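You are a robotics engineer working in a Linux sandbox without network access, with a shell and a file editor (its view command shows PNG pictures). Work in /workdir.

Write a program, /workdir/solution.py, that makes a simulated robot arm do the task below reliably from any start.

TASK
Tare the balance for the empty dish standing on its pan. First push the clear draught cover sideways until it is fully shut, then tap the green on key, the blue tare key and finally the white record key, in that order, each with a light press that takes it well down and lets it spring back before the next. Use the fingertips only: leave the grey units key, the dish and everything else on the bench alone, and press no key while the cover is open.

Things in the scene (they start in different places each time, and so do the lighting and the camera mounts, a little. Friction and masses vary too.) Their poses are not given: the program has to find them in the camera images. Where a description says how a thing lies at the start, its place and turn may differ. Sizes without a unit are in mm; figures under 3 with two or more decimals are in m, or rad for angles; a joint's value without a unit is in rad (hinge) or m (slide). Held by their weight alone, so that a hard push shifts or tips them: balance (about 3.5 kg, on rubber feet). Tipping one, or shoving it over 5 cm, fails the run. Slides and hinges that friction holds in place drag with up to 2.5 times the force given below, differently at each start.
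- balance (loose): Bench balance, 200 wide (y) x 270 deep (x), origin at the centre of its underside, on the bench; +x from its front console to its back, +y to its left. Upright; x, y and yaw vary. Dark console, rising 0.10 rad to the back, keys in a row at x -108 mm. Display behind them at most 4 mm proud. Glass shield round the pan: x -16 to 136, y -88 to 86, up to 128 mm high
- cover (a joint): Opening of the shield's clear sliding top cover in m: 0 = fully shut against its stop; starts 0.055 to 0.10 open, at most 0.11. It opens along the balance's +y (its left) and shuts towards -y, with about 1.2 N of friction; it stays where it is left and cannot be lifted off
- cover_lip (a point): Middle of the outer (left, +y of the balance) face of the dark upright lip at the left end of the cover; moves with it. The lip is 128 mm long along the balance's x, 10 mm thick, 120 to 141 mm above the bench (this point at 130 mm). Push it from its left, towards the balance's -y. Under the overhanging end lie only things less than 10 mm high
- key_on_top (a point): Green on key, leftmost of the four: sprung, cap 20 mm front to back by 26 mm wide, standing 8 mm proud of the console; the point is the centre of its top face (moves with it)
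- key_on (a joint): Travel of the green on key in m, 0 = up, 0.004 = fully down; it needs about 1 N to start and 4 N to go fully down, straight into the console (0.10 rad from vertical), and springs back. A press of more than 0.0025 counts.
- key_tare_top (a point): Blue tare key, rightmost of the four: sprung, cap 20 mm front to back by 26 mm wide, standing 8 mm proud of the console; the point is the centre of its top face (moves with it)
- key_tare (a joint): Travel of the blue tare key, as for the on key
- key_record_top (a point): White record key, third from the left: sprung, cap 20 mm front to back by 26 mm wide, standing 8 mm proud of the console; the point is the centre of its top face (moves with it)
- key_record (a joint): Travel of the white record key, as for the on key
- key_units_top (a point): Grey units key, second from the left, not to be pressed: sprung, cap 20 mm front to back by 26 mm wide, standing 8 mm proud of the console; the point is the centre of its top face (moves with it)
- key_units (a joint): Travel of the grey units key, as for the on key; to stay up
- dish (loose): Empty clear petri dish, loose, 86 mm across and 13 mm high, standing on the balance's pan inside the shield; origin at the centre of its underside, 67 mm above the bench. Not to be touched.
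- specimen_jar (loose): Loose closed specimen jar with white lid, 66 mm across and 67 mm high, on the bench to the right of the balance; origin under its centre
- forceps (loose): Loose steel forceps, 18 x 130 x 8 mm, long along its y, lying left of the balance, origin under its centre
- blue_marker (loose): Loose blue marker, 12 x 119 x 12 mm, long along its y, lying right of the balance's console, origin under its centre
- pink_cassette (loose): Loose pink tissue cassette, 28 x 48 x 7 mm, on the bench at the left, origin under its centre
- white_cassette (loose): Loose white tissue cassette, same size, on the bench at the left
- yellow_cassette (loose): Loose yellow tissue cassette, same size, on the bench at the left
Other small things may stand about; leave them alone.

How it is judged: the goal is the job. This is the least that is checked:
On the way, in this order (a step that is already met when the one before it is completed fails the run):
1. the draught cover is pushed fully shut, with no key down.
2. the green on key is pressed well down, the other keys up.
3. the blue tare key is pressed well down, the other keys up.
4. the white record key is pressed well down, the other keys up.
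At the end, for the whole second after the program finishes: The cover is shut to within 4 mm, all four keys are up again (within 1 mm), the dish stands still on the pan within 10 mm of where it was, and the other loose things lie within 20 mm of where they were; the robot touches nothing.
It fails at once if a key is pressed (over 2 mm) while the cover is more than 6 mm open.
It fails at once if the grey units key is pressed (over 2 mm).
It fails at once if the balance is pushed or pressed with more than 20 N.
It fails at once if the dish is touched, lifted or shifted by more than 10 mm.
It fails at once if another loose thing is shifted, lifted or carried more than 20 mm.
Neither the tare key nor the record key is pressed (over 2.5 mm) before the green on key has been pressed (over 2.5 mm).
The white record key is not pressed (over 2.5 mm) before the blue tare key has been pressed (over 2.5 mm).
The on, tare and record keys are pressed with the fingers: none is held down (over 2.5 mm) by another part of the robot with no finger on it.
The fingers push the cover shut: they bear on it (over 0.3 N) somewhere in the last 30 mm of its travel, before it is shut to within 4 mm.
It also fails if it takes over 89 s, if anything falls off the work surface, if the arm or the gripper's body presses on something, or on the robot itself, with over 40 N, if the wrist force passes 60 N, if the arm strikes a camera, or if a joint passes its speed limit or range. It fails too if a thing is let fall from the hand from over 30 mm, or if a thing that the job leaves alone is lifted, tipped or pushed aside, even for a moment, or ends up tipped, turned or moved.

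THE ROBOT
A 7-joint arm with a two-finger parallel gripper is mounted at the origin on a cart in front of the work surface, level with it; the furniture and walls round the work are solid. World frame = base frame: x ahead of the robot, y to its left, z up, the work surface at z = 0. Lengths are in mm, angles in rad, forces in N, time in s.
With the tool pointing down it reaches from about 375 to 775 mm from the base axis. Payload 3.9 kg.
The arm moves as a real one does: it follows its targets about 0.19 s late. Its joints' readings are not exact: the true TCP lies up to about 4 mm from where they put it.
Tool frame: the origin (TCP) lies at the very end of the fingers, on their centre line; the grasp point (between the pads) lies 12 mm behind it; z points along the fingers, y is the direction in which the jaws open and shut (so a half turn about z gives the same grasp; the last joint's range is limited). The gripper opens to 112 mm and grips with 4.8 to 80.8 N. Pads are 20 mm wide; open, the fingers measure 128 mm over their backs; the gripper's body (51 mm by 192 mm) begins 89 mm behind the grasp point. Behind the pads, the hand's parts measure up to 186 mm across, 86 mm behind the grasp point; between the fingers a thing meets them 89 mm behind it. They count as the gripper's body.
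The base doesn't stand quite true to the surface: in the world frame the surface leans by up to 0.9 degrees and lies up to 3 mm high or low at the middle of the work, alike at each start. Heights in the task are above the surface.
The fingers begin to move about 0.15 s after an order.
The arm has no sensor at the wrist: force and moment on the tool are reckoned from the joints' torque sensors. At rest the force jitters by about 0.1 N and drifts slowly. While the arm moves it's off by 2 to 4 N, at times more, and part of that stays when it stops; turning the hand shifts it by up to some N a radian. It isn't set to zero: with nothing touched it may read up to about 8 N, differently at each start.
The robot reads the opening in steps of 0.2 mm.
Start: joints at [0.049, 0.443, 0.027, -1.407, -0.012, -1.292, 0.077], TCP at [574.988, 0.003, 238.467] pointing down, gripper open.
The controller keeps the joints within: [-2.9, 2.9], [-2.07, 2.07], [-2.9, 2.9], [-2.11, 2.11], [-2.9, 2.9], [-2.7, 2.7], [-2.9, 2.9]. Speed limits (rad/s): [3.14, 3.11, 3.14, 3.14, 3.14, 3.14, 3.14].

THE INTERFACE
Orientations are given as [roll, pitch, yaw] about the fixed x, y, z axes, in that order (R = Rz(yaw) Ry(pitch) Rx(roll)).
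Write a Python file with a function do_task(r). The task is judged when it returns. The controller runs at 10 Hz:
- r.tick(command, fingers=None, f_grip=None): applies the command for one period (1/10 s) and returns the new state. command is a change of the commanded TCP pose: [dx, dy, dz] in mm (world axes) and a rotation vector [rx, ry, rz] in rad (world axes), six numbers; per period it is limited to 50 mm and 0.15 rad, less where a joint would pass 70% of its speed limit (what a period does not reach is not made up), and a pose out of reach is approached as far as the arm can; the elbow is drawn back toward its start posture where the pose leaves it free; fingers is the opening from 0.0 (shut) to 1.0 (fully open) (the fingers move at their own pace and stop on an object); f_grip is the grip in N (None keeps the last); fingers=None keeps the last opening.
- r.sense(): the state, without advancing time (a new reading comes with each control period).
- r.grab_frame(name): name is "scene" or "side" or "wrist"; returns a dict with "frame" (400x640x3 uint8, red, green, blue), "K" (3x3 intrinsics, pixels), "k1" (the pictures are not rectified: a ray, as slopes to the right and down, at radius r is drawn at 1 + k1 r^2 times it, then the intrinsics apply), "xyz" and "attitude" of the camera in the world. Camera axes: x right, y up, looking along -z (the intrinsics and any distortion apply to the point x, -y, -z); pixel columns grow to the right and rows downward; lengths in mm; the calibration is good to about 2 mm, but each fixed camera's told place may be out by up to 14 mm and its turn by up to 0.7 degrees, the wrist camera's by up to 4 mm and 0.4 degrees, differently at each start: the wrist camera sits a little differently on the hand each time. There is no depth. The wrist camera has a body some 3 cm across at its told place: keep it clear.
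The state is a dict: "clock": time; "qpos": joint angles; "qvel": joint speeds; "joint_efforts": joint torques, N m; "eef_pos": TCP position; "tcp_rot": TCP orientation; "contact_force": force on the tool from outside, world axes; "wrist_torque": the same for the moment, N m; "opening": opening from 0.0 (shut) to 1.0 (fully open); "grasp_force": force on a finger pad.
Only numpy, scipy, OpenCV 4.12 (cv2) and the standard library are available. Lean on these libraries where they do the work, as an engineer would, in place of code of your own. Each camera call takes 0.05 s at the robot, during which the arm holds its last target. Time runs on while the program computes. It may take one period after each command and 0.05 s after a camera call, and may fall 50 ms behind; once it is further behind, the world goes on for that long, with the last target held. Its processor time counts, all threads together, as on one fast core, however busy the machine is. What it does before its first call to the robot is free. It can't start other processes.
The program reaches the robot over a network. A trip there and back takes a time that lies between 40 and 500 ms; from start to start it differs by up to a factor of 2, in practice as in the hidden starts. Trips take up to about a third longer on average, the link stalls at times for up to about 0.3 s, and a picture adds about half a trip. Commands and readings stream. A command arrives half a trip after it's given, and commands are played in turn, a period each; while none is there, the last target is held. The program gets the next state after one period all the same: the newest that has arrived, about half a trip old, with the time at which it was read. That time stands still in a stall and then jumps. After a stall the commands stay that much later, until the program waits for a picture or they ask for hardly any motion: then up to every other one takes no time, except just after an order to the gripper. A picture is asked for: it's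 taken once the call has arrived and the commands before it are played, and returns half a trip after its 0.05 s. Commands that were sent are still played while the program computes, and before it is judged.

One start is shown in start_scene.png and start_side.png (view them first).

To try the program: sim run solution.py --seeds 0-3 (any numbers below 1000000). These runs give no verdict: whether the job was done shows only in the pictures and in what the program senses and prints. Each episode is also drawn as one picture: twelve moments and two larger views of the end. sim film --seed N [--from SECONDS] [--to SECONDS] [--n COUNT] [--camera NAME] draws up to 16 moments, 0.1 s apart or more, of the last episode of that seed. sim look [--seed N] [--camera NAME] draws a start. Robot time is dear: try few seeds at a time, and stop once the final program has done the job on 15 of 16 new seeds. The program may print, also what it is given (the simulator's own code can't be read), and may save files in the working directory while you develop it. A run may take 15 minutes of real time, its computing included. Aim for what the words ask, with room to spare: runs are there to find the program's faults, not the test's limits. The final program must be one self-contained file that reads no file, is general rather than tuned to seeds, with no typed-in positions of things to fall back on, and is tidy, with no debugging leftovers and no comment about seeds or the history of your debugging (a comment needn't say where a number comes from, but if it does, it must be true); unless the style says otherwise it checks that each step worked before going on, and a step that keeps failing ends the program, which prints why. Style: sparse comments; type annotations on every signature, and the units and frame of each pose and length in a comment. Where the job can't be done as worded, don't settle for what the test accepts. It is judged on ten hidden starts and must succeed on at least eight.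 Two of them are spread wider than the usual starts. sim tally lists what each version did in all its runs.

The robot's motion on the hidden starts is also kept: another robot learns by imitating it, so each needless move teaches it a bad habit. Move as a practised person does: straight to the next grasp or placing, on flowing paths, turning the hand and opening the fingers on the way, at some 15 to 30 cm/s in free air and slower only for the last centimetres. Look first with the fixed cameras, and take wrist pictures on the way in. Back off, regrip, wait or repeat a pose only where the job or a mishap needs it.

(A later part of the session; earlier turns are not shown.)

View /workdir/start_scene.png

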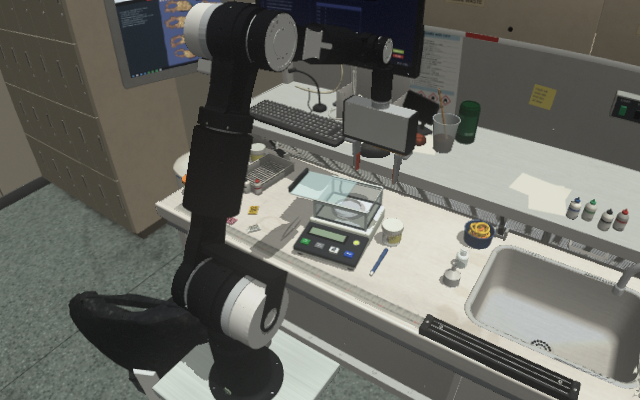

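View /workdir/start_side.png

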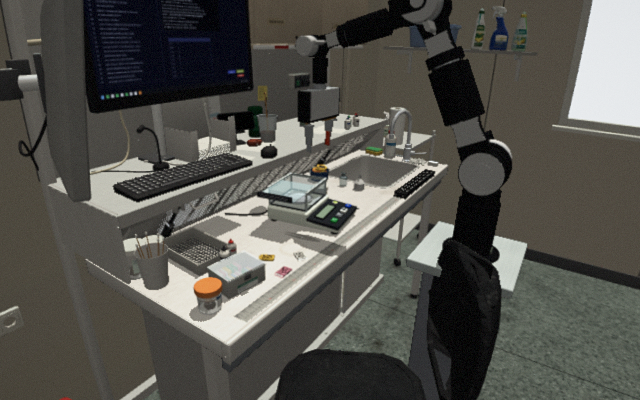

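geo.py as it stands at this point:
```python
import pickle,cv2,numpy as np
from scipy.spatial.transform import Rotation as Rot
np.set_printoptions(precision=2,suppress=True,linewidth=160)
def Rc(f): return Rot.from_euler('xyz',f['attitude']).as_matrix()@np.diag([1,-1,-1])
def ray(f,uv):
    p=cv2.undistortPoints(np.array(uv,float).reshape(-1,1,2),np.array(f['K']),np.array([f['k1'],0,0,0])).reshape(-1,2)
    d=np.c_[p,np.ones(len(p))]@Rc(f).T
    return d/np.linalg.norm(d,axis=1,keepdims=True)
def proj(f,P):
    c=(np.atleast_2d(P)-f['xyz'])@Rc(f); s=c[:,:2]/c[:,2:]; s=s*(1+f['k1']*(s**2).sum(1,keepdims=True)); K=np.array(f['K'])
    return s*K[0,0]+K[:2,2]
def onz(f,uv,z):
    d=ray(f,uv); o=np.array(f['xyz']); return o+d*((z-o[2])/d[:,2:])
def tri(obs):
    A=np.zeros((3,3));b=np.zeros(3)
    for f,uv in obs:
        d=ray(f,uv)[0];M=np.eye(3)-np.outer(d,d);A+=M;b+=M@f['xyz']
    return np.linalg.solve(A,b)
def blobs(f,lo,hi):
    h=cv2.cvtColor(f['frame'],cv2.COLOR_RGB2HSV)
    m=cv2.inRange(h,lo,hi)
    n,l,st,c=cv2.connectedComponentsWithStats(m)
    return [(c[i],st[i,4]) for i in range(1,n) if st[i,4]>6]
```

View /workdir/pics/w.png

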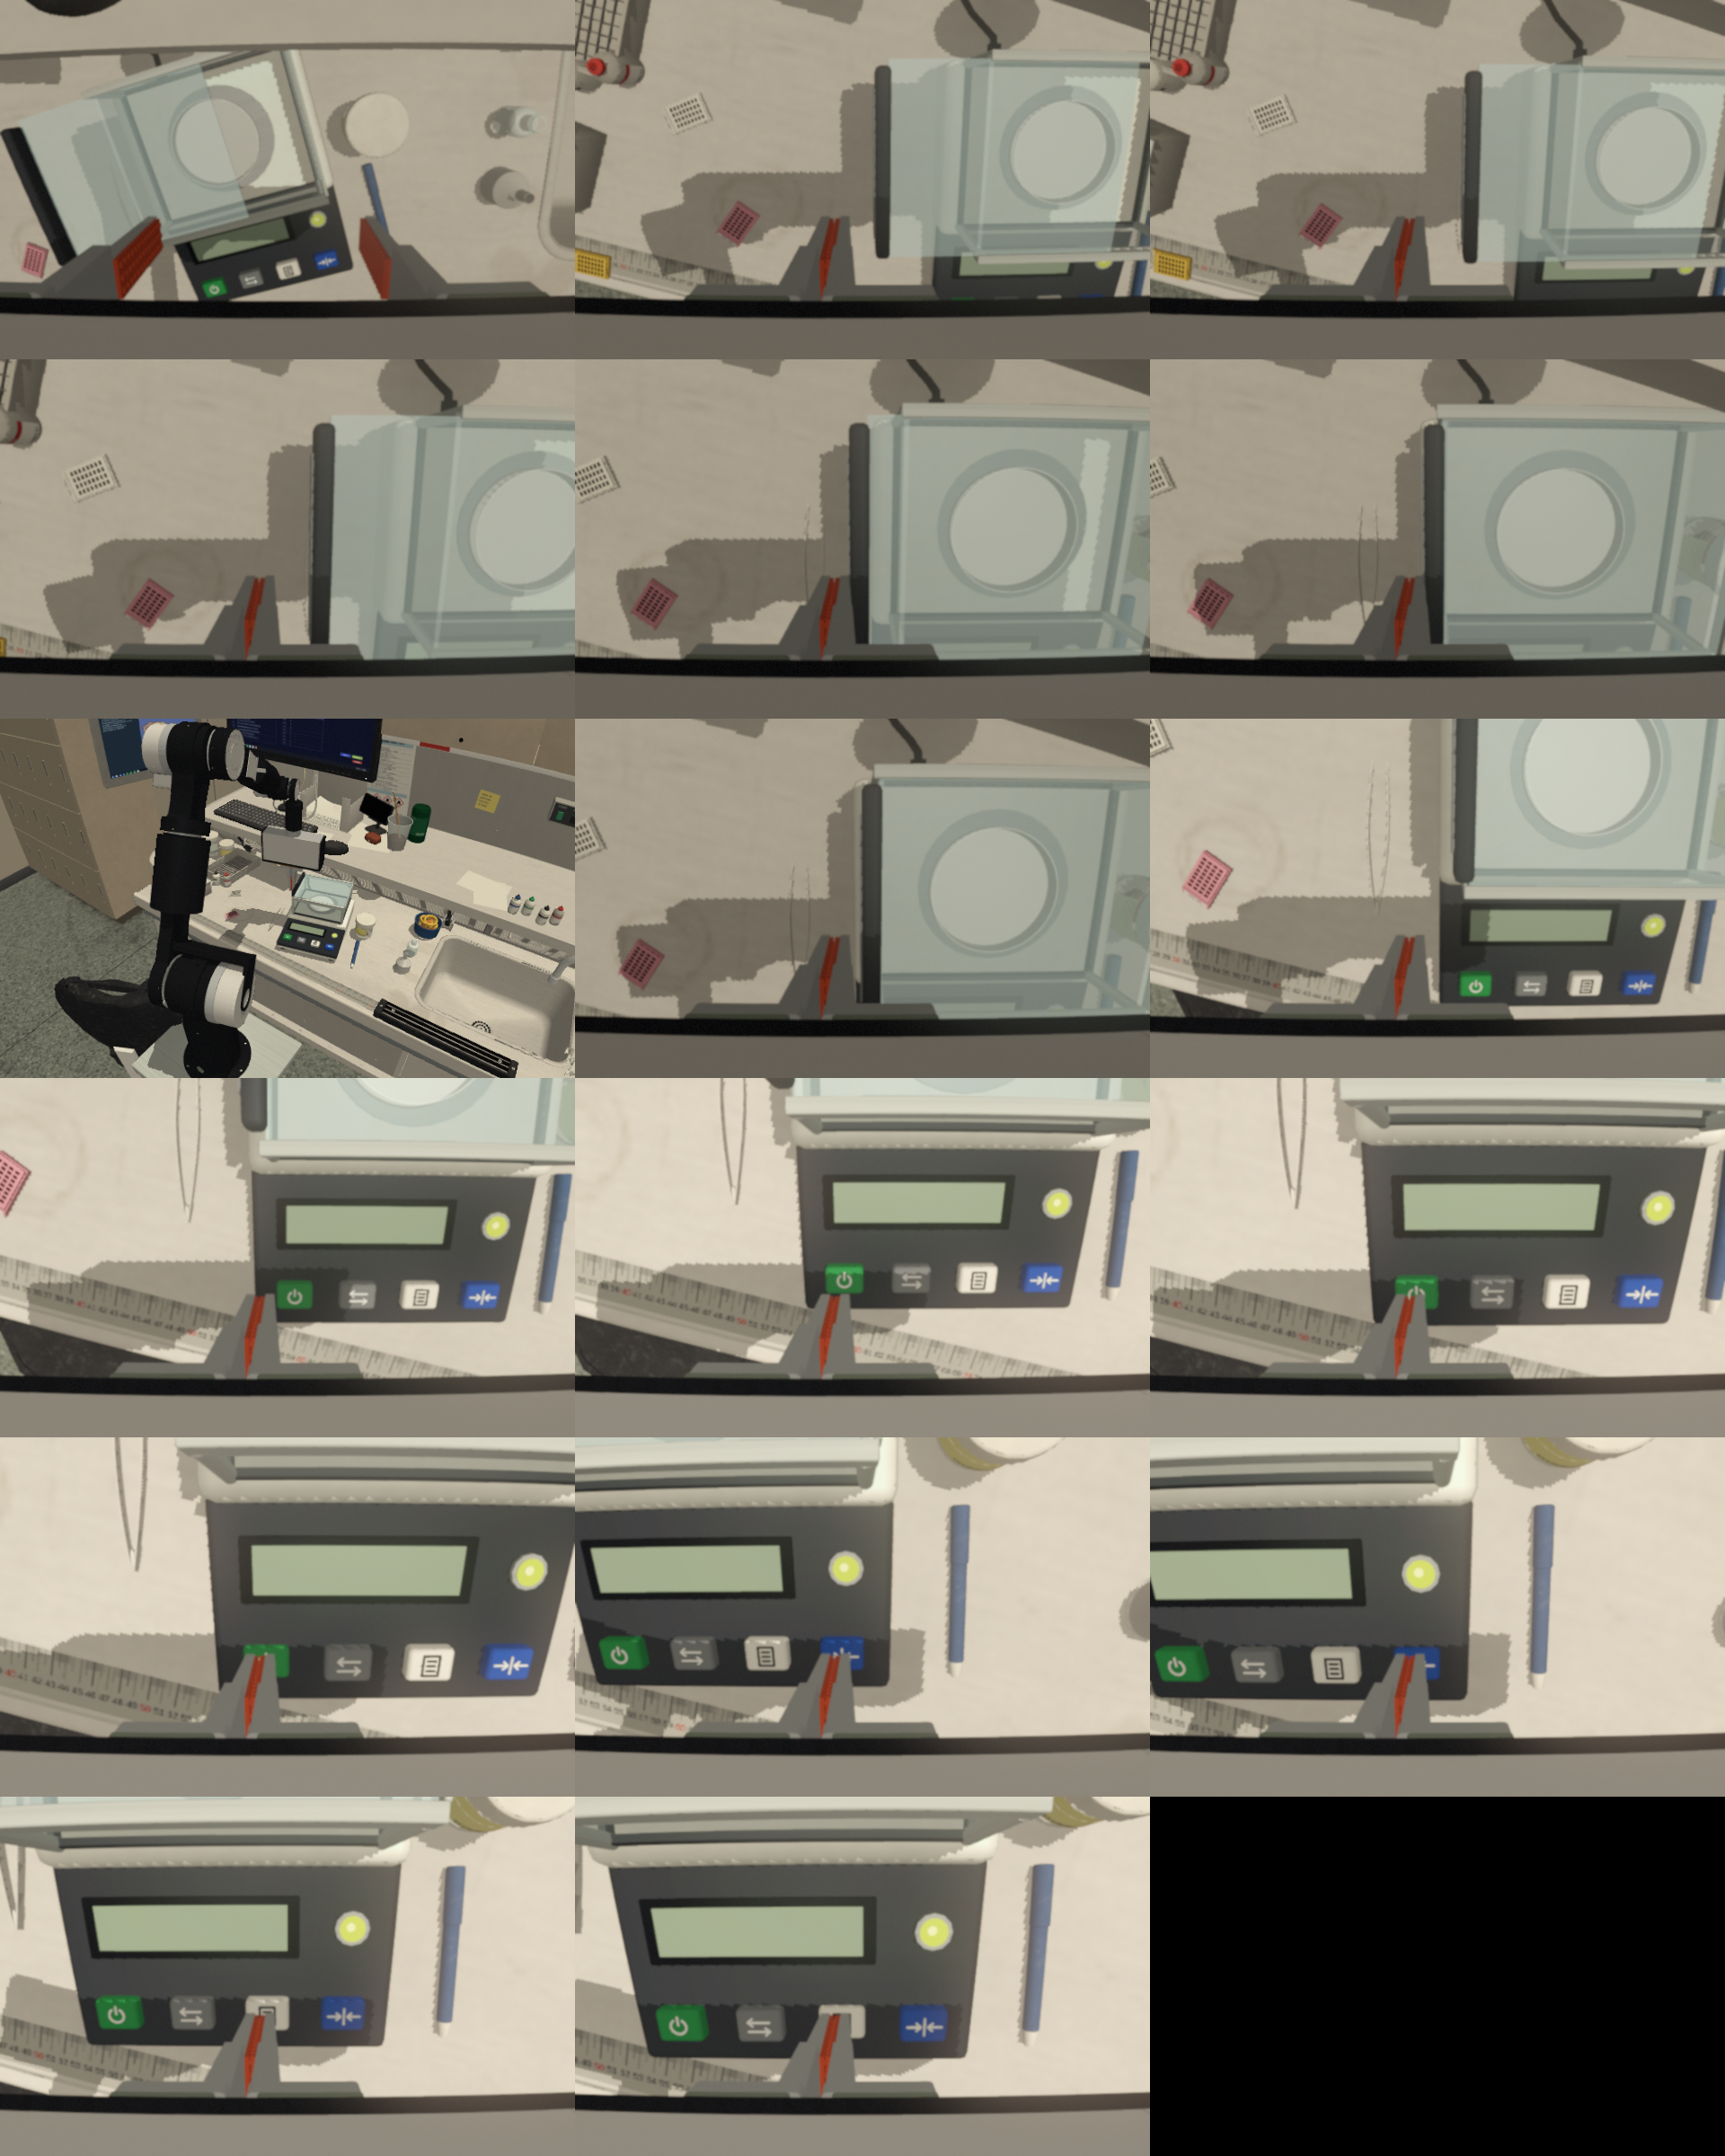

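```bash
cd /workdir; cat > c.py <<'E'
from geo import *
log,pics,o,ex,ey=pickle.load(open('data/p1.pkl','rb'))
D=[pickle.load(open(f'data/g{i}.pkl','rb')) for i in range(8)]
z=lambda a,k:cv2.resize(a,None,fx=k,fy=k,interpolation=cv2.INTER_NEAREST)
a=z(pics[10][2]['frame'][190:270,240:560],5)
b=np.vstack([np.hstack([z(np.hstack([d['wrist']['frame'][225:345,110:210],d['wrist']['frame'][225:345,370:470]]),2) for d in D[i:i+4]]) for i in (0,4)])
cv2.imwrite('pics/w.png',np.vstack([a,b])[...,::-1])
for d in D:
    f=d['wrist']['frame'];print(f[285,155],f[290,422],f[300,100])
d=D[0]
print('shelf corner/keyboard/monitor')
print(tri([(d['scene'],np.array([845,345])/2.5),(d['side'],np.array([603,408])/2.5)]))
print(tri([(d['scene'],np.array([1045,175])/2.5),(d['side'],np.array([595,228])/2.5)]))
for zz in (170,190,210): print(zz,onz(d['wrist'],[[320,50]],zz),onz(d['scene'],np.array([[1200,478]])/2.5,zz),onz(d['side'],np.array([[280,555]])/2.5,zz))
for t,n,f,s in pics[:4]: print(f['xyz'],f['attitude'],s['eef_pos'],s['tcp_rot'],s['clock'],f.keys())
print(np.array([s['qpos'] for _,_,s in log]).min(0),np.array([s['qpos'] for _,_,s in log]).max(0))
E
python3 c.py
```

View /workdir/pics/w.png

```text
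[106  36  21] [102  47  34] [72 70 65]
[90 30 12] [92 31 18] [76 78 75]
[93 31 10] [97 32 14] [80 80 77]
[70 22 10] [81 24  9] [63 63 60]
[100  35  19] [93 29 14] [57 57 52]
[87 39 28] [97 39 26] [66 66 63]
[68 21 12] [86 26  9] [53 53 51]
[72 24 12] [73 22 11] [55 56 53]
shelf corner/keyboard/monitor
[713.67 194.92 201.88]
[865.2   15.5  419.37]
170 [[680.96 -12.06 170.  ]] [[ 748.58 -264.86  170.  ]] [[717.42 690.76 170.  ]]
190 [[678.55 -12.02 190.  ]] [[ 719.51 -269.42  190.  ]] [[676.25 714.07 190.  ]]
210 [[676.15 -11.98 210.  ]] [[ 690.44 -273.98  210.  ]] [[635.07 737.37 210.  ]]
[649.83 -11.6  428.61] [-0.25 -0.   -1.57] [574.63   0.07 237.82] [-3.14  0.    0.  ] 0.1917 dict_keys(['frame', 'K', 'k1', 'xyz', 'attitude'])
[606.09 232.33 367.19] [-0.25 -0.   -1.31] [528.6  230.22 174.79] [3.14 0.   0.27] 2.325 dict_keys(['frame', 'K', 'k1', 'xyz', 'attitude'])
[605.45 242.24 366.58] [-0.25 -0.   -1.3 ] [530.2  233.16 175.64] [ 3.14 -0.    0.27] 3.4083 dict_keys(['frame', 'K', 'k1', 'xyz', 'attitude'])
[606.69 237.4  315.78] [-0.25 -0.   -1.3 ] [531.22 228.27 124.62] [3.14 0.   0.27] 4.9 dict_keys(['frame', 'K', 'k1', 'xyz', 'attitude'])
[ 0.04  0.35 -0.12 -2.04 -0.05 -1.29 -0.39] [ 0.44  0.54  0.11 -1.41  0.08 -0.66  0.25]
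```

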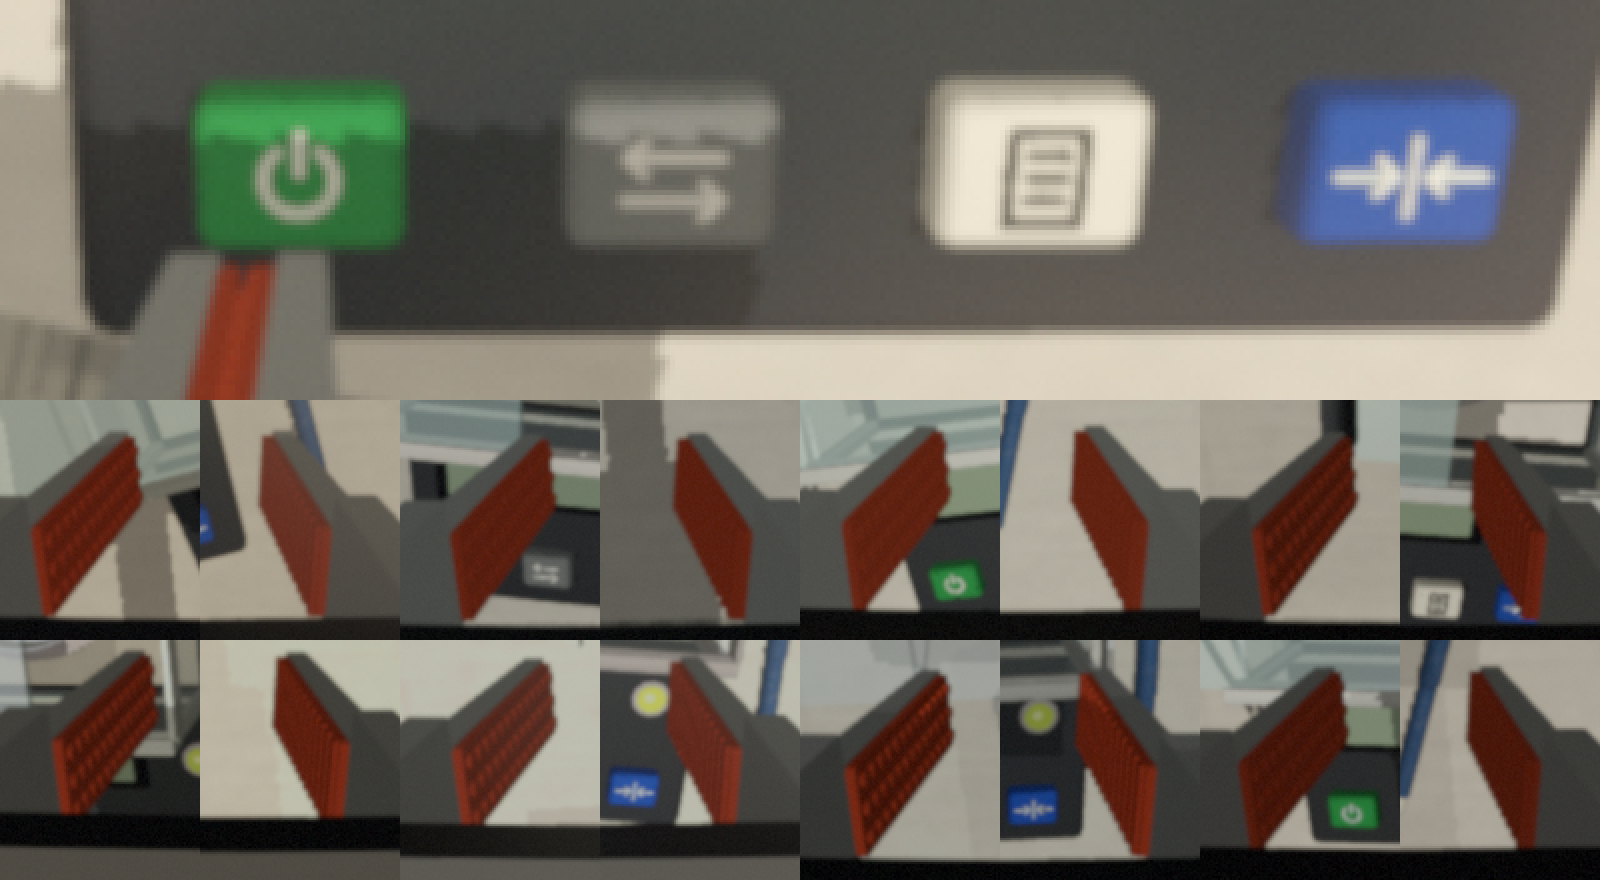

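```bash
cd /workdir; cat > d.py <<'E'
from geo import *
from scipy.optimize import least_squares
log,pics,o,ex,ey=pickle.load(open('data/p1.pkl','rb'))
D=[pickle.load(open(f'data/g{i}.pkl','rb')) for i in range(8)]
def pads(img):
    R,G,B=cv2.split(img.astype(np.float32))
    red=R-2*G+B
    core=((G<.55*R)&(B<.45*R)&(R>30)).astype(np.uint8)
    n,l,st,c=cv2.connectedComponentsWithStats(core)
    out=[]
    for i in sorted(np.argsort(-st[1:,4])[:2]+1,key=lambda i:c[i,0]):
        m=l==i; near=cv2.dilate(m.astype(np.uint8),np.ones((5,5)))
        w=np.clip(red/np.median(red[m])*2.5-.5,0,1)*near
        M=cv2.moments(w);out.append([M['m10']/M['m00'],M['m01']/M['m00'],M['m00']])
    return np.array(out)
PP=[]
for d in D+[dict(wrist=pics[0][2],s=pics[0][3])]:
    p=pads(d['wrist']['frame']);f=d['wrist'];s=d['s']
    Rt=Rot.from_euler('xyz',s['tcp_rot']).as_matrix()
    dd=ray(f,p[:,:2])@Rt; oo=(np.array(f['xyz'])-s['eef_pos'])@Rt
    t=112/abs(dd[0,1]/dd[0,2]-dd[1,1]/dd[1,2]); P=oo+dd/dd[:,2:]*t;PP.append(P)
    print(p.ravel(),P.ravel())
print(np.mean(PP[:8],0),np.std(PP[:8],0),oo)
def key(img,ch):
    a=img.astype(np.float32); oth=np.delete(a,ch,2).max(2)
    m=((a[...,ch]-oth>.2*a[...,ch])&(a[...,ch]-oth>14)).astype(np.uint8)
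    m=cv2.morphologyEx(m,cv2.MORPH_CLOSE,np.ones((3,3)))
    cs,_=cv2.findContours(m,cv2.RETR_EXTERNAL,cv2.CHAIN_APPROX_NONE)
    h=cv2.convexHull(max(cs,key=cv2.contourArea));M=cv2.moments(h);c0=np.array([M['m10'],M['m01']])/M['m00']
    hm=cv2.fillConvexPoly(np.zeros_like(m),h,1); inner=cv2.distanceTransform(hm,cv2.DIST_L2,3)>.1*np.sqrt(M['m00'])
    wh=a[...,0]/(a[...,ch]+1); lo,hi=np.percentile(wh[inner],[30,98])
    w=np.clip((wh-lo)/(hi-lo)*2-.6,0,1)*inner
    M=cv2.moments(w.astype(np.float32));return c0,np.array([M['m10'],M['m01']])/M['m00']
Rb=np.array([ex,ey,[0,0,1]])
for i in (0,8,9,10,13,16):
    f=pics[i][2];g=key(f['frame'],1);b=key(f['frame'],2)
    for k in (0,1):
        r=least_squares(lambda z:np.linalg.norm(np.diff(onz(f,[g[k],b[k]],z),axis=0))-135,40.)
        print(i,k,(onz(f,[g[k],b[k]],r.x[0])-o).dot(Rb.T).ravel(),Rb@(f['xyz']-o))
for ch in (1,2): print(Rb@(tri([(pics[i][2],key(pics[i][2]['frame'],ch)[1]) for i in ((8,9,10,13,16) if ch==1 else (8,9,10,11,12,16))])-o))
E
python3 d.py
```

```text
[ 151.83  286.87 2459.24  417.91  288.02 1786.29] [ -0.14 -58.98 -38.68  -0.41  53.02 -38.68]
[ 160.42  289.06 2419.4   426.44  289.04 1959.  ] [ -1.08 -55.36 -38.73  -0.86  56.64 -38.73]
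[ 156.68  284.31 2445.67  425.11  285.04 1902.51] [  1.53 -56.31 -39.65   1.41  55.69 -39.65]
[ 160.66  287.18 2305.89  424.36  290.58 1957.04] [ -0.93 -55.76 -37.34  -2.31  56.24 -37.34]
[ 161.26  273.97 2305.98  425.79  275.56 1755.59] [  4.71 -55.33 -36.24   4.14  56.67 -36.24]
[ 160.44  278.02 2194.95  421.86  277.62 1770.12] [  2.13 -56.54 -34.76   2.5   55.46 -34.76]
[ 157.73  286.55 2433.38  428.03  286.67 2039.12] [  1.12 -55.44 -40.9    1.27  56.56 -40.9 ]
[ 155.24  284.53 2457.11  422.33  284.98 1821.7 ] [  1.09 -57.29 -38.94   1.12  54.71 -38.94]
[ 151.84  286.88 2457.67  417.92  288.03 1785.4 ] [ -0.15 -58.97 -38.68  -0.41  53.03 -38.68]
[[  1.06 -56.38 -38.15]
 [  0.86  55.62 -38.15]] [[1.76 1.17 1.83]
 [1.89 1.17 1.83]] [  74.93   11.66 -190.9 ]
0 0 [-102.08   65.03   53.41 -102.18  -69.97   53.41] [ 89.58 -77.18 428.61]
0 1 [-102.64   65.13   57.38 -102.71  -69.87   57.38] [ 89.58 -77.18 428.61]
8 0 [-101.91   69.21   50.74 -101.67  -65.79   50.74] [ 35.78 102.11 312.98]
8 1 [-102.45   69.2    54.75 -102.54  -65.8    54.75] [ 35.78 102.11 312.98]
9 0 [-103.25   69.04   50.18 -102.96  -65.96   50.18] [-16.5   74.88 292.39]
9 1 [-103.79   69.07   54.25 -103.81  -65.93   54.25] [-16.5   74.88 292.39]
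10 0 [-103.79   68.8    49.85 -103.57  -66.2    49.85] [-32.78  56.78 281.71]
10 1 [-104.25   68.79   53.91 -104.29  -66.21   53.91] [-32.78  56.78 281.71]
13 0 [-104.64   63.87   50.63 -103.    -71.12   50.63] [-33.21 -81.17 252.17]
13 1 [-104.95   63.84   55.33 -105.21  -71.16   55.33] [-33.21 -81.17 252.17]
16 0 [-104.78   66.44   47.94 -104.73  -68.56   47.94] [-32.42 -34.88 234.43]
16 1 [-105.12   66.36   52.85 -105.12  -68.64   52.85] [-32.42 -34.88 234.43]
[-106.45   68.78   48.35]
[-106.16  -69.46   48.23]
```

```bash
cd /workdir; cat > solution.py <<'E'
"""Shut the balance's draught cover, then tap its on, tare and record keys.

Lengths are in mm, angles in rad, forces in N, times in s. "World" is the robot's base frame.
"Balance" is the balance's frame: x to its back, y to its left, z up from its underside.
"""
from __future__ import annotations

from dataclasses import dataclass
from itertools import product
from typing import Any

import cv2
import numpy as np
from scipy.interpolate import BSpline
from scipy.spatial.transform import Rotation

Array = np.ndarray

PERIOD = 0.1  # s
TRIES = 3
GREEN, BLUE = 1, 2  # colour channels

# The balance's shape: mm, balance frame.
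KEY_X, KEY_Z = -108.0, 48.0  # centres of the caps' top faces
KEY_Y = {"on": 69.0, "tare": -69.0, "record": -23.0}
KEY_SPAN = KEY_Y["on"] - KEY_Y["tare"]
KEY_TRAVEL = 4.0
KEY_UP = np.array([-np.sin(0.1), 0.0, np.cos(0.1)])  # unit vector out of the console
LIP_SHUT_Y = 90.0  # outer face of the lip with the cover shut
LIP_Z, LIP_HEIGHT, LIP_THICKNESS = 130.5, 21.0, 10.0
MAX_OPENING = 110.0

# The hand's shape: mm, tool frame.
PADS_MIDDLE = np.array([1.0, 0.0, -38.2])  # midway between the open pads, as the wrist camera sees them
PADS_APART = 112.0
FINGER_BACK = 10.5  # from the TCP to where the shut fingers meet the lip

# TCP places: mm, balance frame.
LOOK_X, LOOK_Z = 5.0, 195.0  # the wrist camera sees both lip and keys from here
PUSH_X, PUSH_Z = 35.0, 125.0
LIP_CLEARANCE = 26.0  # left of the lip on the way down
KEY_LOOK_HEIGHT, HOP_HEIGHT = 50.0, 22.0  # above the caps

FREE_SPEED, PUSH_SPEED = 270.0, 130.0  # mm/s
ACCELERATION = 700.0  # mm/s^2


class StepFailed(Exception):
    pass


@dataclass(frozen=True)
class Touch:
    """How to feel for a hard stop; lengths in mm along the push."""
    lead: float  # most the target may run ahead of the measured TCP, which bounds the force
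    force: float  # N of rise that marks the stop
    window: float  # how far from its expected place the stop may lie


COVER_TOUCH = Touch(lead=3.2, force=4.0, window=6.0)
KEY_TOUCH = Touch(lead=1.6, force=6.0, window=4.0)


@dataclass(frozen=True)
class Balance:
    origin: Array  # mm, world
    yaw: float  # rad, world

    def direction(self, vector: Any) -> Array:
        """Balance-frame vectors in world axes."""
        return Rotation.from_euler("z", self.yaw).apply(np.array(vector, float))

    def place(self, points: Any) -> Array:
        """Balance-frame points (mm) in the world (mm)."""
        return self.origin + self.direction(points)

    def key(self, name: str, height: float) -> Array:
        """The point `height` mm above a cap's top along its travel; mm, world."""
        return self.place(np.array([KEY_X, KEY_Y[name], KEY_Z]) + height * KEY_UP)

    @staticmethod
    def from_keys(on: Array, tare: Array) -> Balance:
        """From the tops of the two outer keys (mm, world)."""
        yaw = float(np.arctan2(tare[0] - on[0], on[1] - tare[1]))
        return Balance((on + tare) / 2 - Rotation.from_euler("z", yaw).apply([KEY_X, 0, KEY_Z]), yaw)


class View:
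    def __init__(self, shot: dict[str, Any], mount_error: Array | None = None) -> None:
        """`mount_error` leads from the camera's told place to its true one; mm, optical axes."""
        self.image = np.asarray(shot["frame"], np.float32)
        self.intrinsics = np.array(shot["K"], float)
        self.distortion = np.array([shot["k1"], 0.0, 0.0, 0.0])
        # Optical axes (right, down, ahead) in the world.
        self.axes = Rotation.from_euler("xyz", shot["attitude"]).as_matrix() @ np.diag([1.0, -1.0, -1.0])
        self.centre = np.array(shot["xyz"], float)  # mm, world
        if mount_error is not None:
            self.centre += self.axes @ mount_error

    def rays(self, pixels: Any) -> Array:
        """World directions through the pixels."""
        pixels = np.array(pixels, float).reshape(-1, 1, 2)
        slopes = cv2.undistortPoints(pixels, self.intrinsics, self.distortion).reshape(-1, 2)
        return np.c_[slopes, np.ones(len(slopes))] @ self.axes.T

    def on_level(self, pixels: Any, z: float) -> Array:
        """Where the pixels' rays cross height `z`; mm, world."""
        rays = self.rays(pixels)
        return self.centre + rays * (z - self.centre[2]) / rays[:, 2:]

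    def brightness(self, points: Array) -> Array:
        """Log brightness seen at a grid of points (mm, world); NaN outside the picture."""
        local = (points.reshape(-1, 3) - self.centre) @ self.axes
        pixels = cv2.projectPoints(local, np.zeros(3), np.zeros(3), self.intrinsics, self.distortion)[0]
        pixels = pixels.reshape(*points.shape[:2], 2).astype(np.float32)
        grey = cv2.cvtColor(self.image, cv2.COLOR_RGB2GRAY)
        return np.log(10 + cv2.remap(grey, pixels, None, cv2.INTER_LINEAR, borderValue=np.nan))


def centroid(weights: Array) -> Array:
    """Centre (column, row) of a weight image or an outline."""
    moments = cv2.moments(weights)
    return np.array([moments["m10"], moments["m01"]]) / moments["m00"]


def measure_mount_error(view: View, state: dict[str, Any]) -> Array:
    """The wrist camera's offset from its told place (mm, optical axes), from the open red pads."""
    red, green, blue = cv2.split(view.image)
    mask = (green < 0.55 * red) & (blue < 0.45 * red) & (red > 30)
    _, labels, stats, _ = cv2.connectedComponentsWithStats(mask.astype(np.uint8))
    redness = red - 2 * green + blue
    pixels = []
    for label in np.argsort(-stats[1:, cv2.CC_STAT_AREA])[:2] + 1:
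        pad = labels == label
        near = cv2.dilate(pad.astype(np.uint8), np.ones((5, 5), np.uint8))
        pixels.append(centroid(np.clip(2.5 * redness / np.median(redness[pad]) - 0.5, 0, 1) * near))
    if len(pixels) == 2:
        tool = Rotation.from_euler("xyz", state["tcp_rot"]).as_matrix()
        rays = view.rays(pixels) @ tool
        rays /= rays[:, 2:]
        depth = PADS_APART / abs(rays[0, 1] - rays[1, 1])
        seen = (view.centre - state["eef_pos"]) @ tool + depth * rays.mean(axis=0)  # mm, tool
        if np.abs(PADS_MIDDLE - seen).max() < 8.0:
            return view.axes.T @ tool @ (PADS_MIDDLE - seen)
    raise StepFailed("the wrist camera does not show the open pads where they belong")


def coloured_patches(view: View, channel: int) -> list[Array]:
    """Convex outlines (pixels) of the patches in which one colour channel dominates."""
    planes = list(cv2.split(view.image))
    own = planes.pop(channel)
    mask = (own - np.maximum(*planes) > np.maximum(0.2 * own, 12)).astype(np.uint8)
    mask = cv2.morphologyEx(mask, cv2.MORPH_CLOSE, np.ones((3, 3), np.uint8))
    outlines, _ = cv2.findContours(mask, cv2.RETR_EXTERNAL, cv2.CHAIN_APPROX_SIMPLE)
    return [hull for hull in map(cv2.convexHull, outlines) if cv2.contourArea(hull) >= 4]


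def find_outer_keys(view: View) -> tuple[Array, Array] | None:
    """Outlines (pixels) of the green and the blue patch that best fit the ends of the row of keys."""
    def cap_sized(channel: int) -> list[tuple[Array, Array, float]]:
        caps = []
        for hull in coloured_patches(view, channel):
            corners = view.on_level(hull, KEY_Z)
            area = cv2.contourArea(corners[:, :2].astype(np.float32))  # mm^2
            if 120 < area < 1400 and view.rays(hull)[:, 2].max() < 0:
                caps.append((hull, view.on_level(centroid(hull), KEY_Z)[0], area))
        return caps

    console = np.array([(KEY_X + dx, y, KEY_Z - 8) for dx in (0, 20) for y in (-46, 0, 46)])  # mm, balance
    best, best_cost = None, np.inf
    for (green, on, on_area), (blue, tare, tare_area) in product(cap_sized(GREEN), cap_sized(BLUE)):
        misfit = abs(np.linalg.norm(on - tare) / KEY_SPAN - 1)
        if misfit > 0.12:
            continue
        shade = np.median(view.brightness(Balance.from_keys(on, tare).place(console)[None]))
        cost = 5 * misfit + shade + 0.3 * abs(np.log(on_area / tare_area))
        if shade < np.log(135) and cost < best_cost:
            best, best_cost = (green, blue), cost
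    return best


def symbol_centre(view: View, hull: Array, channel: int) -> Array:
    """Centre (pixels) of the white symbol on a coloured cap; colour ratios keep shadows out of it."""
    x, y, width, height = cv2.boundingRect(hull)
    patch = view.image[y:y + height, x:x + width]
    cap = cv2.fillConvexPoly(np.zeros((height + 2, width + 2), np.uint8), hull - (x - 1, y - 1), 1)
    inner = cv2.distanceTransform(cap, cv2.DIST_L2, 3)[1:-1, 1:-1] > 0.1 * np.sqrt(cap.sum())
    whiteness = patch[..., 0] / (patch[..., channel] + 1)
    low, high = np.percentile(whiteness[inner], [30, 98])
    weights = np.clip(2 * (whiteness - low) / (high - low) - 0.6, 0, 1) * inner
    return centroid(weights.astype(np.float32)) + (x, y)


def locate_from_afar(view: View) -> Balance | None:
    """Rough pose, with the keys taken to be at their usual height."""
    keys = find_outer_keys(view)
    if keys is None:
        return None
    return Balance.from_keys(*view.on_level([centroid(hull) for hull in keys], KEY_Z - 3))


def locate_from_near(view: View) -> Balance | None:
    """Fine pose, with the keys' height from how far apart they appear."""
    keys = find_outer_keys(view)
    if keys is None:
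        return None
    rays = view.rays([symbol_centre(view, hull, channel) for hull, channel in zip(keys, (GREEN, BLUE))])
    rays /= -rays[:, 2:]
    tops = view.centre + rays * KEY_SPAN / np.linalg.norm(rays[0] - rays[1])
    return Balance.from_keys(*tops) if abs(tops[0, 2] - KEY_Z) < 15 else None


def measure_opening(view: View, balance: Balance) -> float | None:
    """The cover's opening (mm): where along its track a band is darker than both its flanks."""
    ys = np.arange(0.0, 280.0)  # mm, balance; a sample's index is its y
    grid = np.stack(np.meshgrid(np.linspace(20, 100, 9), ys, [LIP_Z]), axis=-1).reshape(-1, 3)
    profile = np.median(view.brightness(balance.place(grid).reshape(len(ys), -1, 3)), axis=1)
    eye = balance.direction(np.eye(3)) @ (view.centre - balance.origin)  # mm, balance
    openings = np.arange(-8.0, MAX_OPENING + 12)
    contrast = []
    for opening in openings:
        middle = int(LIP_SHUT_Y + opening - LIP_THICKNESS / 2)
        half = round((LIP_THICKNESS + LIP_HEIGHT * abs(eye[1] - middle) / (eye[2] - LIP_Z)) / 2)
        flanks = profile[middle - half - 6:middle - half], profile[middle + half + 1:middle + half + 7]
        contrast.append(np.mean(flanks, axis=1).min() - profile[middle - half:middle + half + 1].mean())
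    best = int(np.argmax(np.nan_to_num(contrast)))
    return float(openings[best]) if contrast[best] > 0.2 else None


def plan_path(corners: Array, speed: float, gentle_end: bool) -> tuple[Array, Array]:
    """Times (s) and points (mm, world) along the corners, rounded off, from rest to rest."""
    degree = min(2, len(corners) - 1)
    knots = np.r_[np.zeros(degree), np.linspace(0, 1, len(corners) - degree + 1), np.ones(degree)]
    points = BSpline(knots, corners, degree)(np.linspace(0, 1, 200))
    chords = np.diff(points, axis=0)
    steps = np.linalg.norm(chords, axis=1) + 1e-9
    along = np.r_[0, np.cumsum(steps)]
    curvature = np.linalg.norm(np.diff(chords / steps[:, None], axis=0), axis=1) / steps[1:]
    limit = np.r_[0, np.minimum(speed, np.sqrt(ACCELERATION / (curvature + 1e-9))), 0]
    if gentle_end:
        limit = np.minimum(limit, 20 + 6 * (along[-1] - along))
    speeds = np.sqrt(np.min(limit ** 2 + 2 * ACCELERATION * np.abs(along[:, None] - along), axis=1))
    return np.r_[0, np.cumsum(2 * steps / (speeds[1:] + speeds[:-1]))], points


class Arm:
    """Moves the shut fingers, pointing down, and keeps track of the commanded pose."""

    def __init__(self, robot: Any) -> None:
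        self.robot = robot
        self.states = [robot.sense()]
        self.target = np.array(self.states[0]["eef_pos"], float)  # mm, world
        self.yaw = float(self.states[0]["tcp_rot"][2])  # rad, world
        self.mount_error = measure_mount_error(View(robot.grab_frame("wrist")), robot.sense())

    @property
    def tcp(self) -> Array:
        """Measured TCP; mm, world."""
        return np.asarray(self.states[-1]["eef_pos"])

    def look(self) -> View:
        return View(self.robot.grab_frame("wrist"), self.mount_error)

    def step(self, target: Array, yaw: float) -> None:
        """One period towards `target` (mm, world) and `yaw` (rad, world)."""
        command = [*(target - self.target), 0.0, 0.0, yaw - self.yaw]
        self.states.append(self.robot.tick(command, fingers=0.0, f_grip=20.0))
        self.target, self.yaw = target, yaw

    def move(self, corners: Any, yaw: float, speed: float = FREE_SPEED,
             gentle_end: bool = False, least_time: float = 0.2) -> None:
        """Sweep along `corners` (mm, world) to the last one, turning to `yaw` (rad, world) on the way."""
        times, points = plan_path(np.vstack([self.target, corners]), speed, gentle_end)
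        count = int(np.ceil(max(times[-1], least_time, 1.5 * abs(yaw - self.yaw)) / PERIOD))
        first_yaw = self.yaw
        for share in np.arange(1, count + 1) / count:
            target = np.array([np.interp(share * times[-1], times, axis) for axis in points.T])
            self.step(target, first_yaw + (yaw - first_yaw) * share ** 2 * (3 - 2 * share))

    def feel_stop(self, expected: Array, direction: Array, touch: Touch) -> float | None:
        """Ease on along `direction` (world) until a hard stop pushes back.

        Returns how far (mm) past `expected` (mm, world) it lies, or None if none is near there.
        """
        baseline = np.median([state["contact_force"] for state in self.states[-5:]], axis=0)
        lead = touch.lead
        for _ in range(round(6.0 / PERIOD)):
            before, now = self.states[-2:]
            depth = float((self.tcp - expected) @ direction)
            force = float((baseline - now["contact_force"]) @ direction)
            if force > touch.force and depth > -touch.window:
                return depth
            if force > 2 * touch.force or depth > touch.window:
                break
            gap = lead - (self.target - self.tcp) @ direction
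            stuck = (self.tcp - before["eef_pos"]) @ direction < 0.03 * touch.lead
            if stuck and now["clock"] > before["clock"] and abs(gap) < 0.1:
                lead += 0.04 * touch.lead
            self.step(self.target + direction * np.clip(gap, 0, touch.lead / 3), self.yaw)
        return None

    def wait_above(self, z: float) -> None:
        """Hold until the TCP has risen past height `z` (mm, world)."""
        for _ in range(round(2.0 / PERIOD)):
            if self.tcp[2] > z:
                return
            self.step(self.target, self.yaw)
        raise StepFailed("the fingers did not come clear of the keys")


def survey(robot: Any) -> tuple[Balance, float]:
    """Rough balance pose and cover opening (mm) from the fixed cameras."""
    for _ in range(TRIES):
        poses, weights, openings = [], [], []
        for name, weight in (("scene", 2.0), ("side", 1.0)):
            view = View(robot.grab_frame(name))
            balance = locate_from_afar(view)
            if balance is not None:
                poses.append([*balance.origin[:2], balance.yaw])
                weights.append(weight)
                openings.append(measure_opening(view, balance))
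        if poses:
            x, y, yaw = np.average(poses, axis=0, weights=weights)
            widest = max((opening for opening in openings if opening is not None), default=MAX_OPENING)
            return Balance(np.array([x, y, 0.0]), float(yaw)), min(widest, MAX_OPENING)
    raise StepFailed("neither fixed camera shows the balance's keys")


def look_at_cover(arm: Arm, balance: Balance, opening: float) -> tuple[Balance, float]:
    """Go above and left of the lip; returns the fine balance pose and the opening (mm)."""
    for attempt in range(TRIES):
        spot = [LOOK_X - 30 * attempt, LIP_SHUT_Y + opening + LIP_CLEARANCE - 25 * attempt, LOOK_Z + 15 * attempt]
        arm.move(balance.place(spot), balance.yaw, least_time=1.0)
        view = arm.look()
        seen = locate_from_near(view)
        seen_opening = None if seen is None else measure_opening(view, seen)
        if seen_opening is not None:
            return seen, seen_opening
    raise StepFailed("the wrist camera does not show the keys and the cover's lip")


def shut_cover(arm: Arm, balance: Balance, opening: float) -> Balance:
    """Push the lip until its stop is felt at the shut position; returns the fine balance pose."""
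    stop_y = LIP_SHUT_Y + FINGER_BACK  # TCP; mm, balance
    for _ in range(TRIES):
        balance, opening = look_at_cover(arm, balance, opening)
        clear_y = LIP_SHUT_Y + opening + LIP_CLEARANCE
        path = [(PUSH_X - 10, clear_y, PUSH_Z + 40), (PUSH_X, clear_y, PUSH_Z),
                (PUSH_X, clear_y - 14, PUSH_Z), (PUSH_X, stop_y + 1, PUSH_Z)]
        arm.move(balance.place(path), balance.yaw, PUSH_SPEED, gentle_end=True)
        left = balance.direction([0, 1, 0])
        depth = arm.feel_stop(balance.place([PUSH_X, stop_y, PUSH_Z]), -left, COVER_TOUCH)
        if depth is not None:
            print(f"cover shut: stop felt {depth:+.1f} mm past its expected place")
            return balance
        aside = arm.tcp + 20 * left
        arm.move([aside, aside + (0, 0, 45)], balance.yaw)
        opening = 20.0
    raise StepFailed("the cover's stop was not felt at the shut position")


def look_at_keys(arm: Arm, balance: Balance, name: str, via: Any) -> Balance:
    """Go by `via` (mm, world) to above a key; returns the balance pose as seen from there."""
    for attempt in range(TRIES):
        arm.move([*via, balance.key(name, KEY_LOOK_HEIGHT + 20 * attempt)], balance.yaw)
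        seen = locate_from_near(arm.look())
        if seen is not None and np.linalg.norm(seen.key(name, 0) - balance.key(name, 0)) < 10:
            return seen
        via = []
    raise StepFailed("the wrist camera does not show the keys where they were")


def tap_keys(arm: Arm, balance: Balance) -> None:
    """From the shut cover, go round the shield's corner and tap each key down to its stop."""
    round_corner = [(PUSH_X - 3, LIP_SHUT_Y + 24, PUSH_Z), (-60, LIP_SHUT_Y + 20, PUSH_Z)]
    balance = look_at_keys(arm, balance, "on", balance.place(round_corner))
    via: list[Array] = []
    deeper = 0.0  # mm by which the last key's stop lay below where the camera put it
    for name in ("on", "tare", "record"):
        for _ in range(TRIES):
            down = -balance.direction(KEY_UP)
            bottom = balance.key(name, -KEY_TRAVEL - deeper)
            arm.move([*via, balance.key(name, 8), bottom], balance.yaw, gentle_end=True)
            depth = arm.feel_stop(bottom, down, KEY_TOUCH)
            if depth is not None:
                break
            balance, via, deeper = look_at_keys(arm, balance, name, []), [], 0.0
        else:
            raise StepFailed(f"the {name} key's stop was not felt")
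        print(f"{name} key pressed: stop felt {depth:+.1f} mm past its expected place")
        deeper += depth
        following = {"on": "tare", "tare": "record"}.get(name)
        if following:
            via = [balance.key(name, HOP_HEIGHT), balance.key(following, HOP_HEIGHT)]
    arm.move(balance.key("record", KEY_LOOK_HEIGHT), balance.yaw)
    arm.wait_above(balance.key("record", 10)[2])


def do_task(r: Any) -> None:
    try:
        balance, opening = survey(r)
        arm = Arm(r)
        balance = shut_cover(arm, balance, opening)
        tap_keys(arm, balance)
    except StepFailed as reason:
        print(f"stopped: {reason}")
E
cat > e.py <<'E'
import pickle,time,numpy as np
from solution import *
np.set_printoptions(precision=2,suppress=True,linewidth=160)
for i in range(8):
    d=pickle.load(open(f'data/g{i}.pkl','rb'))
    me=measure_mount_error(View(d['wrist']),d['s'])
    for c in ('scene','side','wrist'):
        t=time.time();v=View(d[c],me if c=='wrist' else None);b=(locate_from_near if c=='wrist' else locate_from_afar)(v)
        print(i,c,b and (b.origin,round(b.yaw,3),measure_opening(v,b)),round(time.time()-t,3))
log,pics,o,ex,ey=pickle.load(open('data/p1.pkl','rb'))
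me=measure_mount_error(View(pics[0][2]),pics[0][3]);print(me)
for i in (0,8,9,10,13,16):
    b=locate_from_near(View(pics[i][2],me));print(i,b and (b.origin,b.yaw))
b=locate_from_near(View(pics[8][2],me))
for i in (0,1,2,3,4,5,7): print(measure_opening(View(pics[i][2],me),b), b.direction(np.eye(3))@(pics[i][3]['eef_pos']-b.origin))
E
python3 e.py
```

```text
0 scene (array([549.39,  32.47,  -3.  ]), 0.261, 78.0) 0.01
0 side (array([537.09,  40.05,  -3.  ]), 0.257, 67.0) 0.009
0 wrist (array([545.27,  35.11,   0.7 ]), 0.273, 76.0) 0.016
1 scene (array([543.53,  95.1 ,  -3.  ]), -0.119, 106.0) 0.011
1 side None 0.007
1 wrist None 0.006
2 scene (array([538.47,  74.31,  -3.  ]), 0.133, 67.0) 0.015
2 side (array([555.84,  53.21,  -3.  ]), 0.113, 57.0) 0.009
2 wrist (array([542.67,  74.7 ,   0.55]), 0.125, None) 0.014
3 scene (array([518.92, -61.7 ,  -3.  ]), -0.087, 92.0) 0.011
3 side (array([530.94, -35.29,  -3.  ]), -0.087, 70.0) 0.009
3 wrist (array([529.57, -73.94,   7.09]), -0.101, 91.0) 0.009
4 scene (array([511.31, 172.15,  -3.  ]), 0.008, 70.0) 0.014
4 side (array([512.33, 186.03,  -3.  ]), -0.009, 53.0) 0.01
4 wrist None 0.009
5 scene (array([547.68, -20.01,  -3.  ]), -0.075, 91.0) 0.011
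5 side (array([542.08,  12.11,  -3.  ]), -0.086, 81.0) 0.008
5 wrist (array([556.87, -22.88,   1.12]), -0.075, 88.0) 0.006
6 scene (array([554.52,   5.37,  -3.  ]), 0.049, 111.0) 0.007
6 side (array([546.41, -12.09,  -3.  ]), 0.036, 88.0) 0.008
6 wrist (array([543.23,  -8.11,   1.71]), 0.042, 104.0) 0.008
7 scene (array([530.84,  55.25,  -3.  ]), -0.032, 79.0) 0.011
7 side (array([545.62,  76.45,  -3.  ]), -0.021, 62.0) 0.01
7 wrist (array([539.71,  59.52,  -0.18]), -0.017, 68.0) 0.009
[ 2.97 -1.36  0.15]
0 (array([545.25,  35.13,   0.65]), 0.27274696114536723)
8 (array([547.3 ,  36.12,   0.53]), 0.27259812950502005)
9 (array([546.99,  36.58,   0.47]), 0.2731535954119515)
10 (array([546.83,  36.64,   0.37]), 0.2729501228026171)
13 (array([546.63,  34.32,   2.49]), 0.271319218682581)
16 (array([546.1 ,  35.99,   0.33]), 0.2732324080990159)
76.0 [ 16.62 -42.08 237.29]
73.0 [ 34.25 191.97 174.26]
73.0 [ 36.59 194.36 175.11]
72.0 [ 36.25 189.38 124.09]
23.0 [ 35.95 120.66 123.87]
3.0 [ 36.46 100.74 124.03]
3.0 [ 36.7  107.99 124.24]
```

```bash
cd /workdir; sed -i 's/^LIP_SHUT_Y = 90.0/LIP_SHUT_Y = 93.0/; s/^FINGER_BACK = 10.5/FINGER_BACK = 8.0/; s/^LIP_CLEARANCE = 26.0/LIP_CLEARANCE = 24.0/' solution.py; cat > f.py <<'E'
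import pickle,time,numpy as np
from solution import *
np.set_printoptions(precision=0,suppress=True,linewidth=160)
log,pics,o,ex,ey=pickle.load(open('data/p1.pkl','rb'))
def show(v):
    out=[]
    for ch in (1,2):
        for h in coloured_patches(v,ch):
            p=v.on_level(centroid(h),48)[0]
            if 350<p[0]<520 and abs(p[1])<330: out.append((ch,p[:2],int(cv2.contourArea(v.on_level(h,48)[:,:2].astype(np.float32)))))
    return out
for i in range(8):
    d=pickle.load(open(f'data/g{i}.pkl','rb'))
    for c in ('scene','side','wrist'): print(i,c,show(View(d[c])))
for i in (8,9,10,11,13,14,16): print(i,show(View(pics[i][2])))
E
python3 f.py
```

```text
0 scene [(1, array([425.,  69.]), 748), (2, array([460., -63.]), 772), (2, array([ 487., -138.]), 736)]
0 side [(1, array([413.,  83.]), 819), (2, array([446., -45.]), 728)]
0 wrist [(1, array([424.,  75.]), 676), (2, array([461., -57.]), 626)]
1 scene [(1, array([442., 174.]), 655), (2, array([428., -61.]), 669), (2, array([425.,  38.]), 760)]
1 side [(1, array([412., 232.]), 886), (2, array([406.,  94.]), 1514)]
1 wrist [(2, array([427.,  42.]), 669), (2, array([478., -38.]), 752)]
2 scene [(1, array([420., 126.]), 728), (2, array([460., -89.]), 879), (2, array([438.,  -9.]), 764)]
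2 side [(1, array([437., 116.]), 1001), (2, array([453., -22.]), 812)]
2 wrist [(1, array([429., 129.]), 672), (2, array([447.,  -7.]), 636), (2, array([514., -68.]), 743)]
3 scene [(1, array([415.,  14.]), 728), (2, array([ 412., -210.]), 836), (2, array([ 403., -122.]), 777)]
3 side [(1, array([426.,  46.]), 923), (2, array([414., -85.]), 979)]
3 wrist [(1, array([426.,   5.]), 615), (2, array([ 412., -126.]), 349), (2, array([ 457., -192.]), 106), (2, array([ 501., -204.]), 136)]
4 scene [(1, array([400., 237.]), 712), (2, array([413.,  13.]), 739), (2, array([401., 101.]), 729)]
4 side [(1, array([402., 258.]), 861), (2, array([401., 127.]), 785)]
4 wrist [(2, array([478.,  30.]), 540)]
5 scene [(1, array([443.,  55.]), 679), (2, array([ 449., -174.]), 662), (2, array([432., -82.]), 638)]
5 side [(1, array([437.,  93.]), 814), (2, array([426., -37.]), 724)]
5 wrist [(1, array([459.,  54.]), 611), (2, array([449., -82.]), 625)]
6 scene [(1, array([441.,  67.]), 669), (2, array([ 452., -148.]), 785), (2, array([447., -70.]), 722)]
6 side [(1, array([433.,  60.]), 890), (2, array([438., -79.]), 944)]
6 wrist [(1, array([433.,  56.]), 625), (2, array([439., -82.]), 673), (2, array([ 516., -137.]), 343)]
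7 scene [(1, array([422., 126.]), 693), (2, array([432., -98.]), 766), (2, array([418., -12.]), 713)]
7 side [(1, array([436., 152.]), 948), (2, array([433.,  18.]), 770)]
7 wrist [(1, array([436., 130.]), 643), (2, array([433.,  -7.]), 623), (2, array([497., -75.]), 786)]
8 [(1, array([425.,  77.]), 618), (2, array([462., -54.]), 634)]
9 [(1, array([424.,  77.]), 580), (2, array([461., -54.]), 592)]
10 [(1, array([424.,  77.]), 562), (2, array([461., -54.]), 575)]
11 [(1, array([426.,  76.]), 468), (2, array([461., -54.]), 598)]
13 [(1, array([423.,  73.]), 645), (2, array([462., -58.]), 453)]
14 [(1, array([424.,  73.]), 663), (2, array([464., -59.]), 369)]
16 [(1, array([424.,  74.]), 627), (2, array([460., -56.]), 555)]
```

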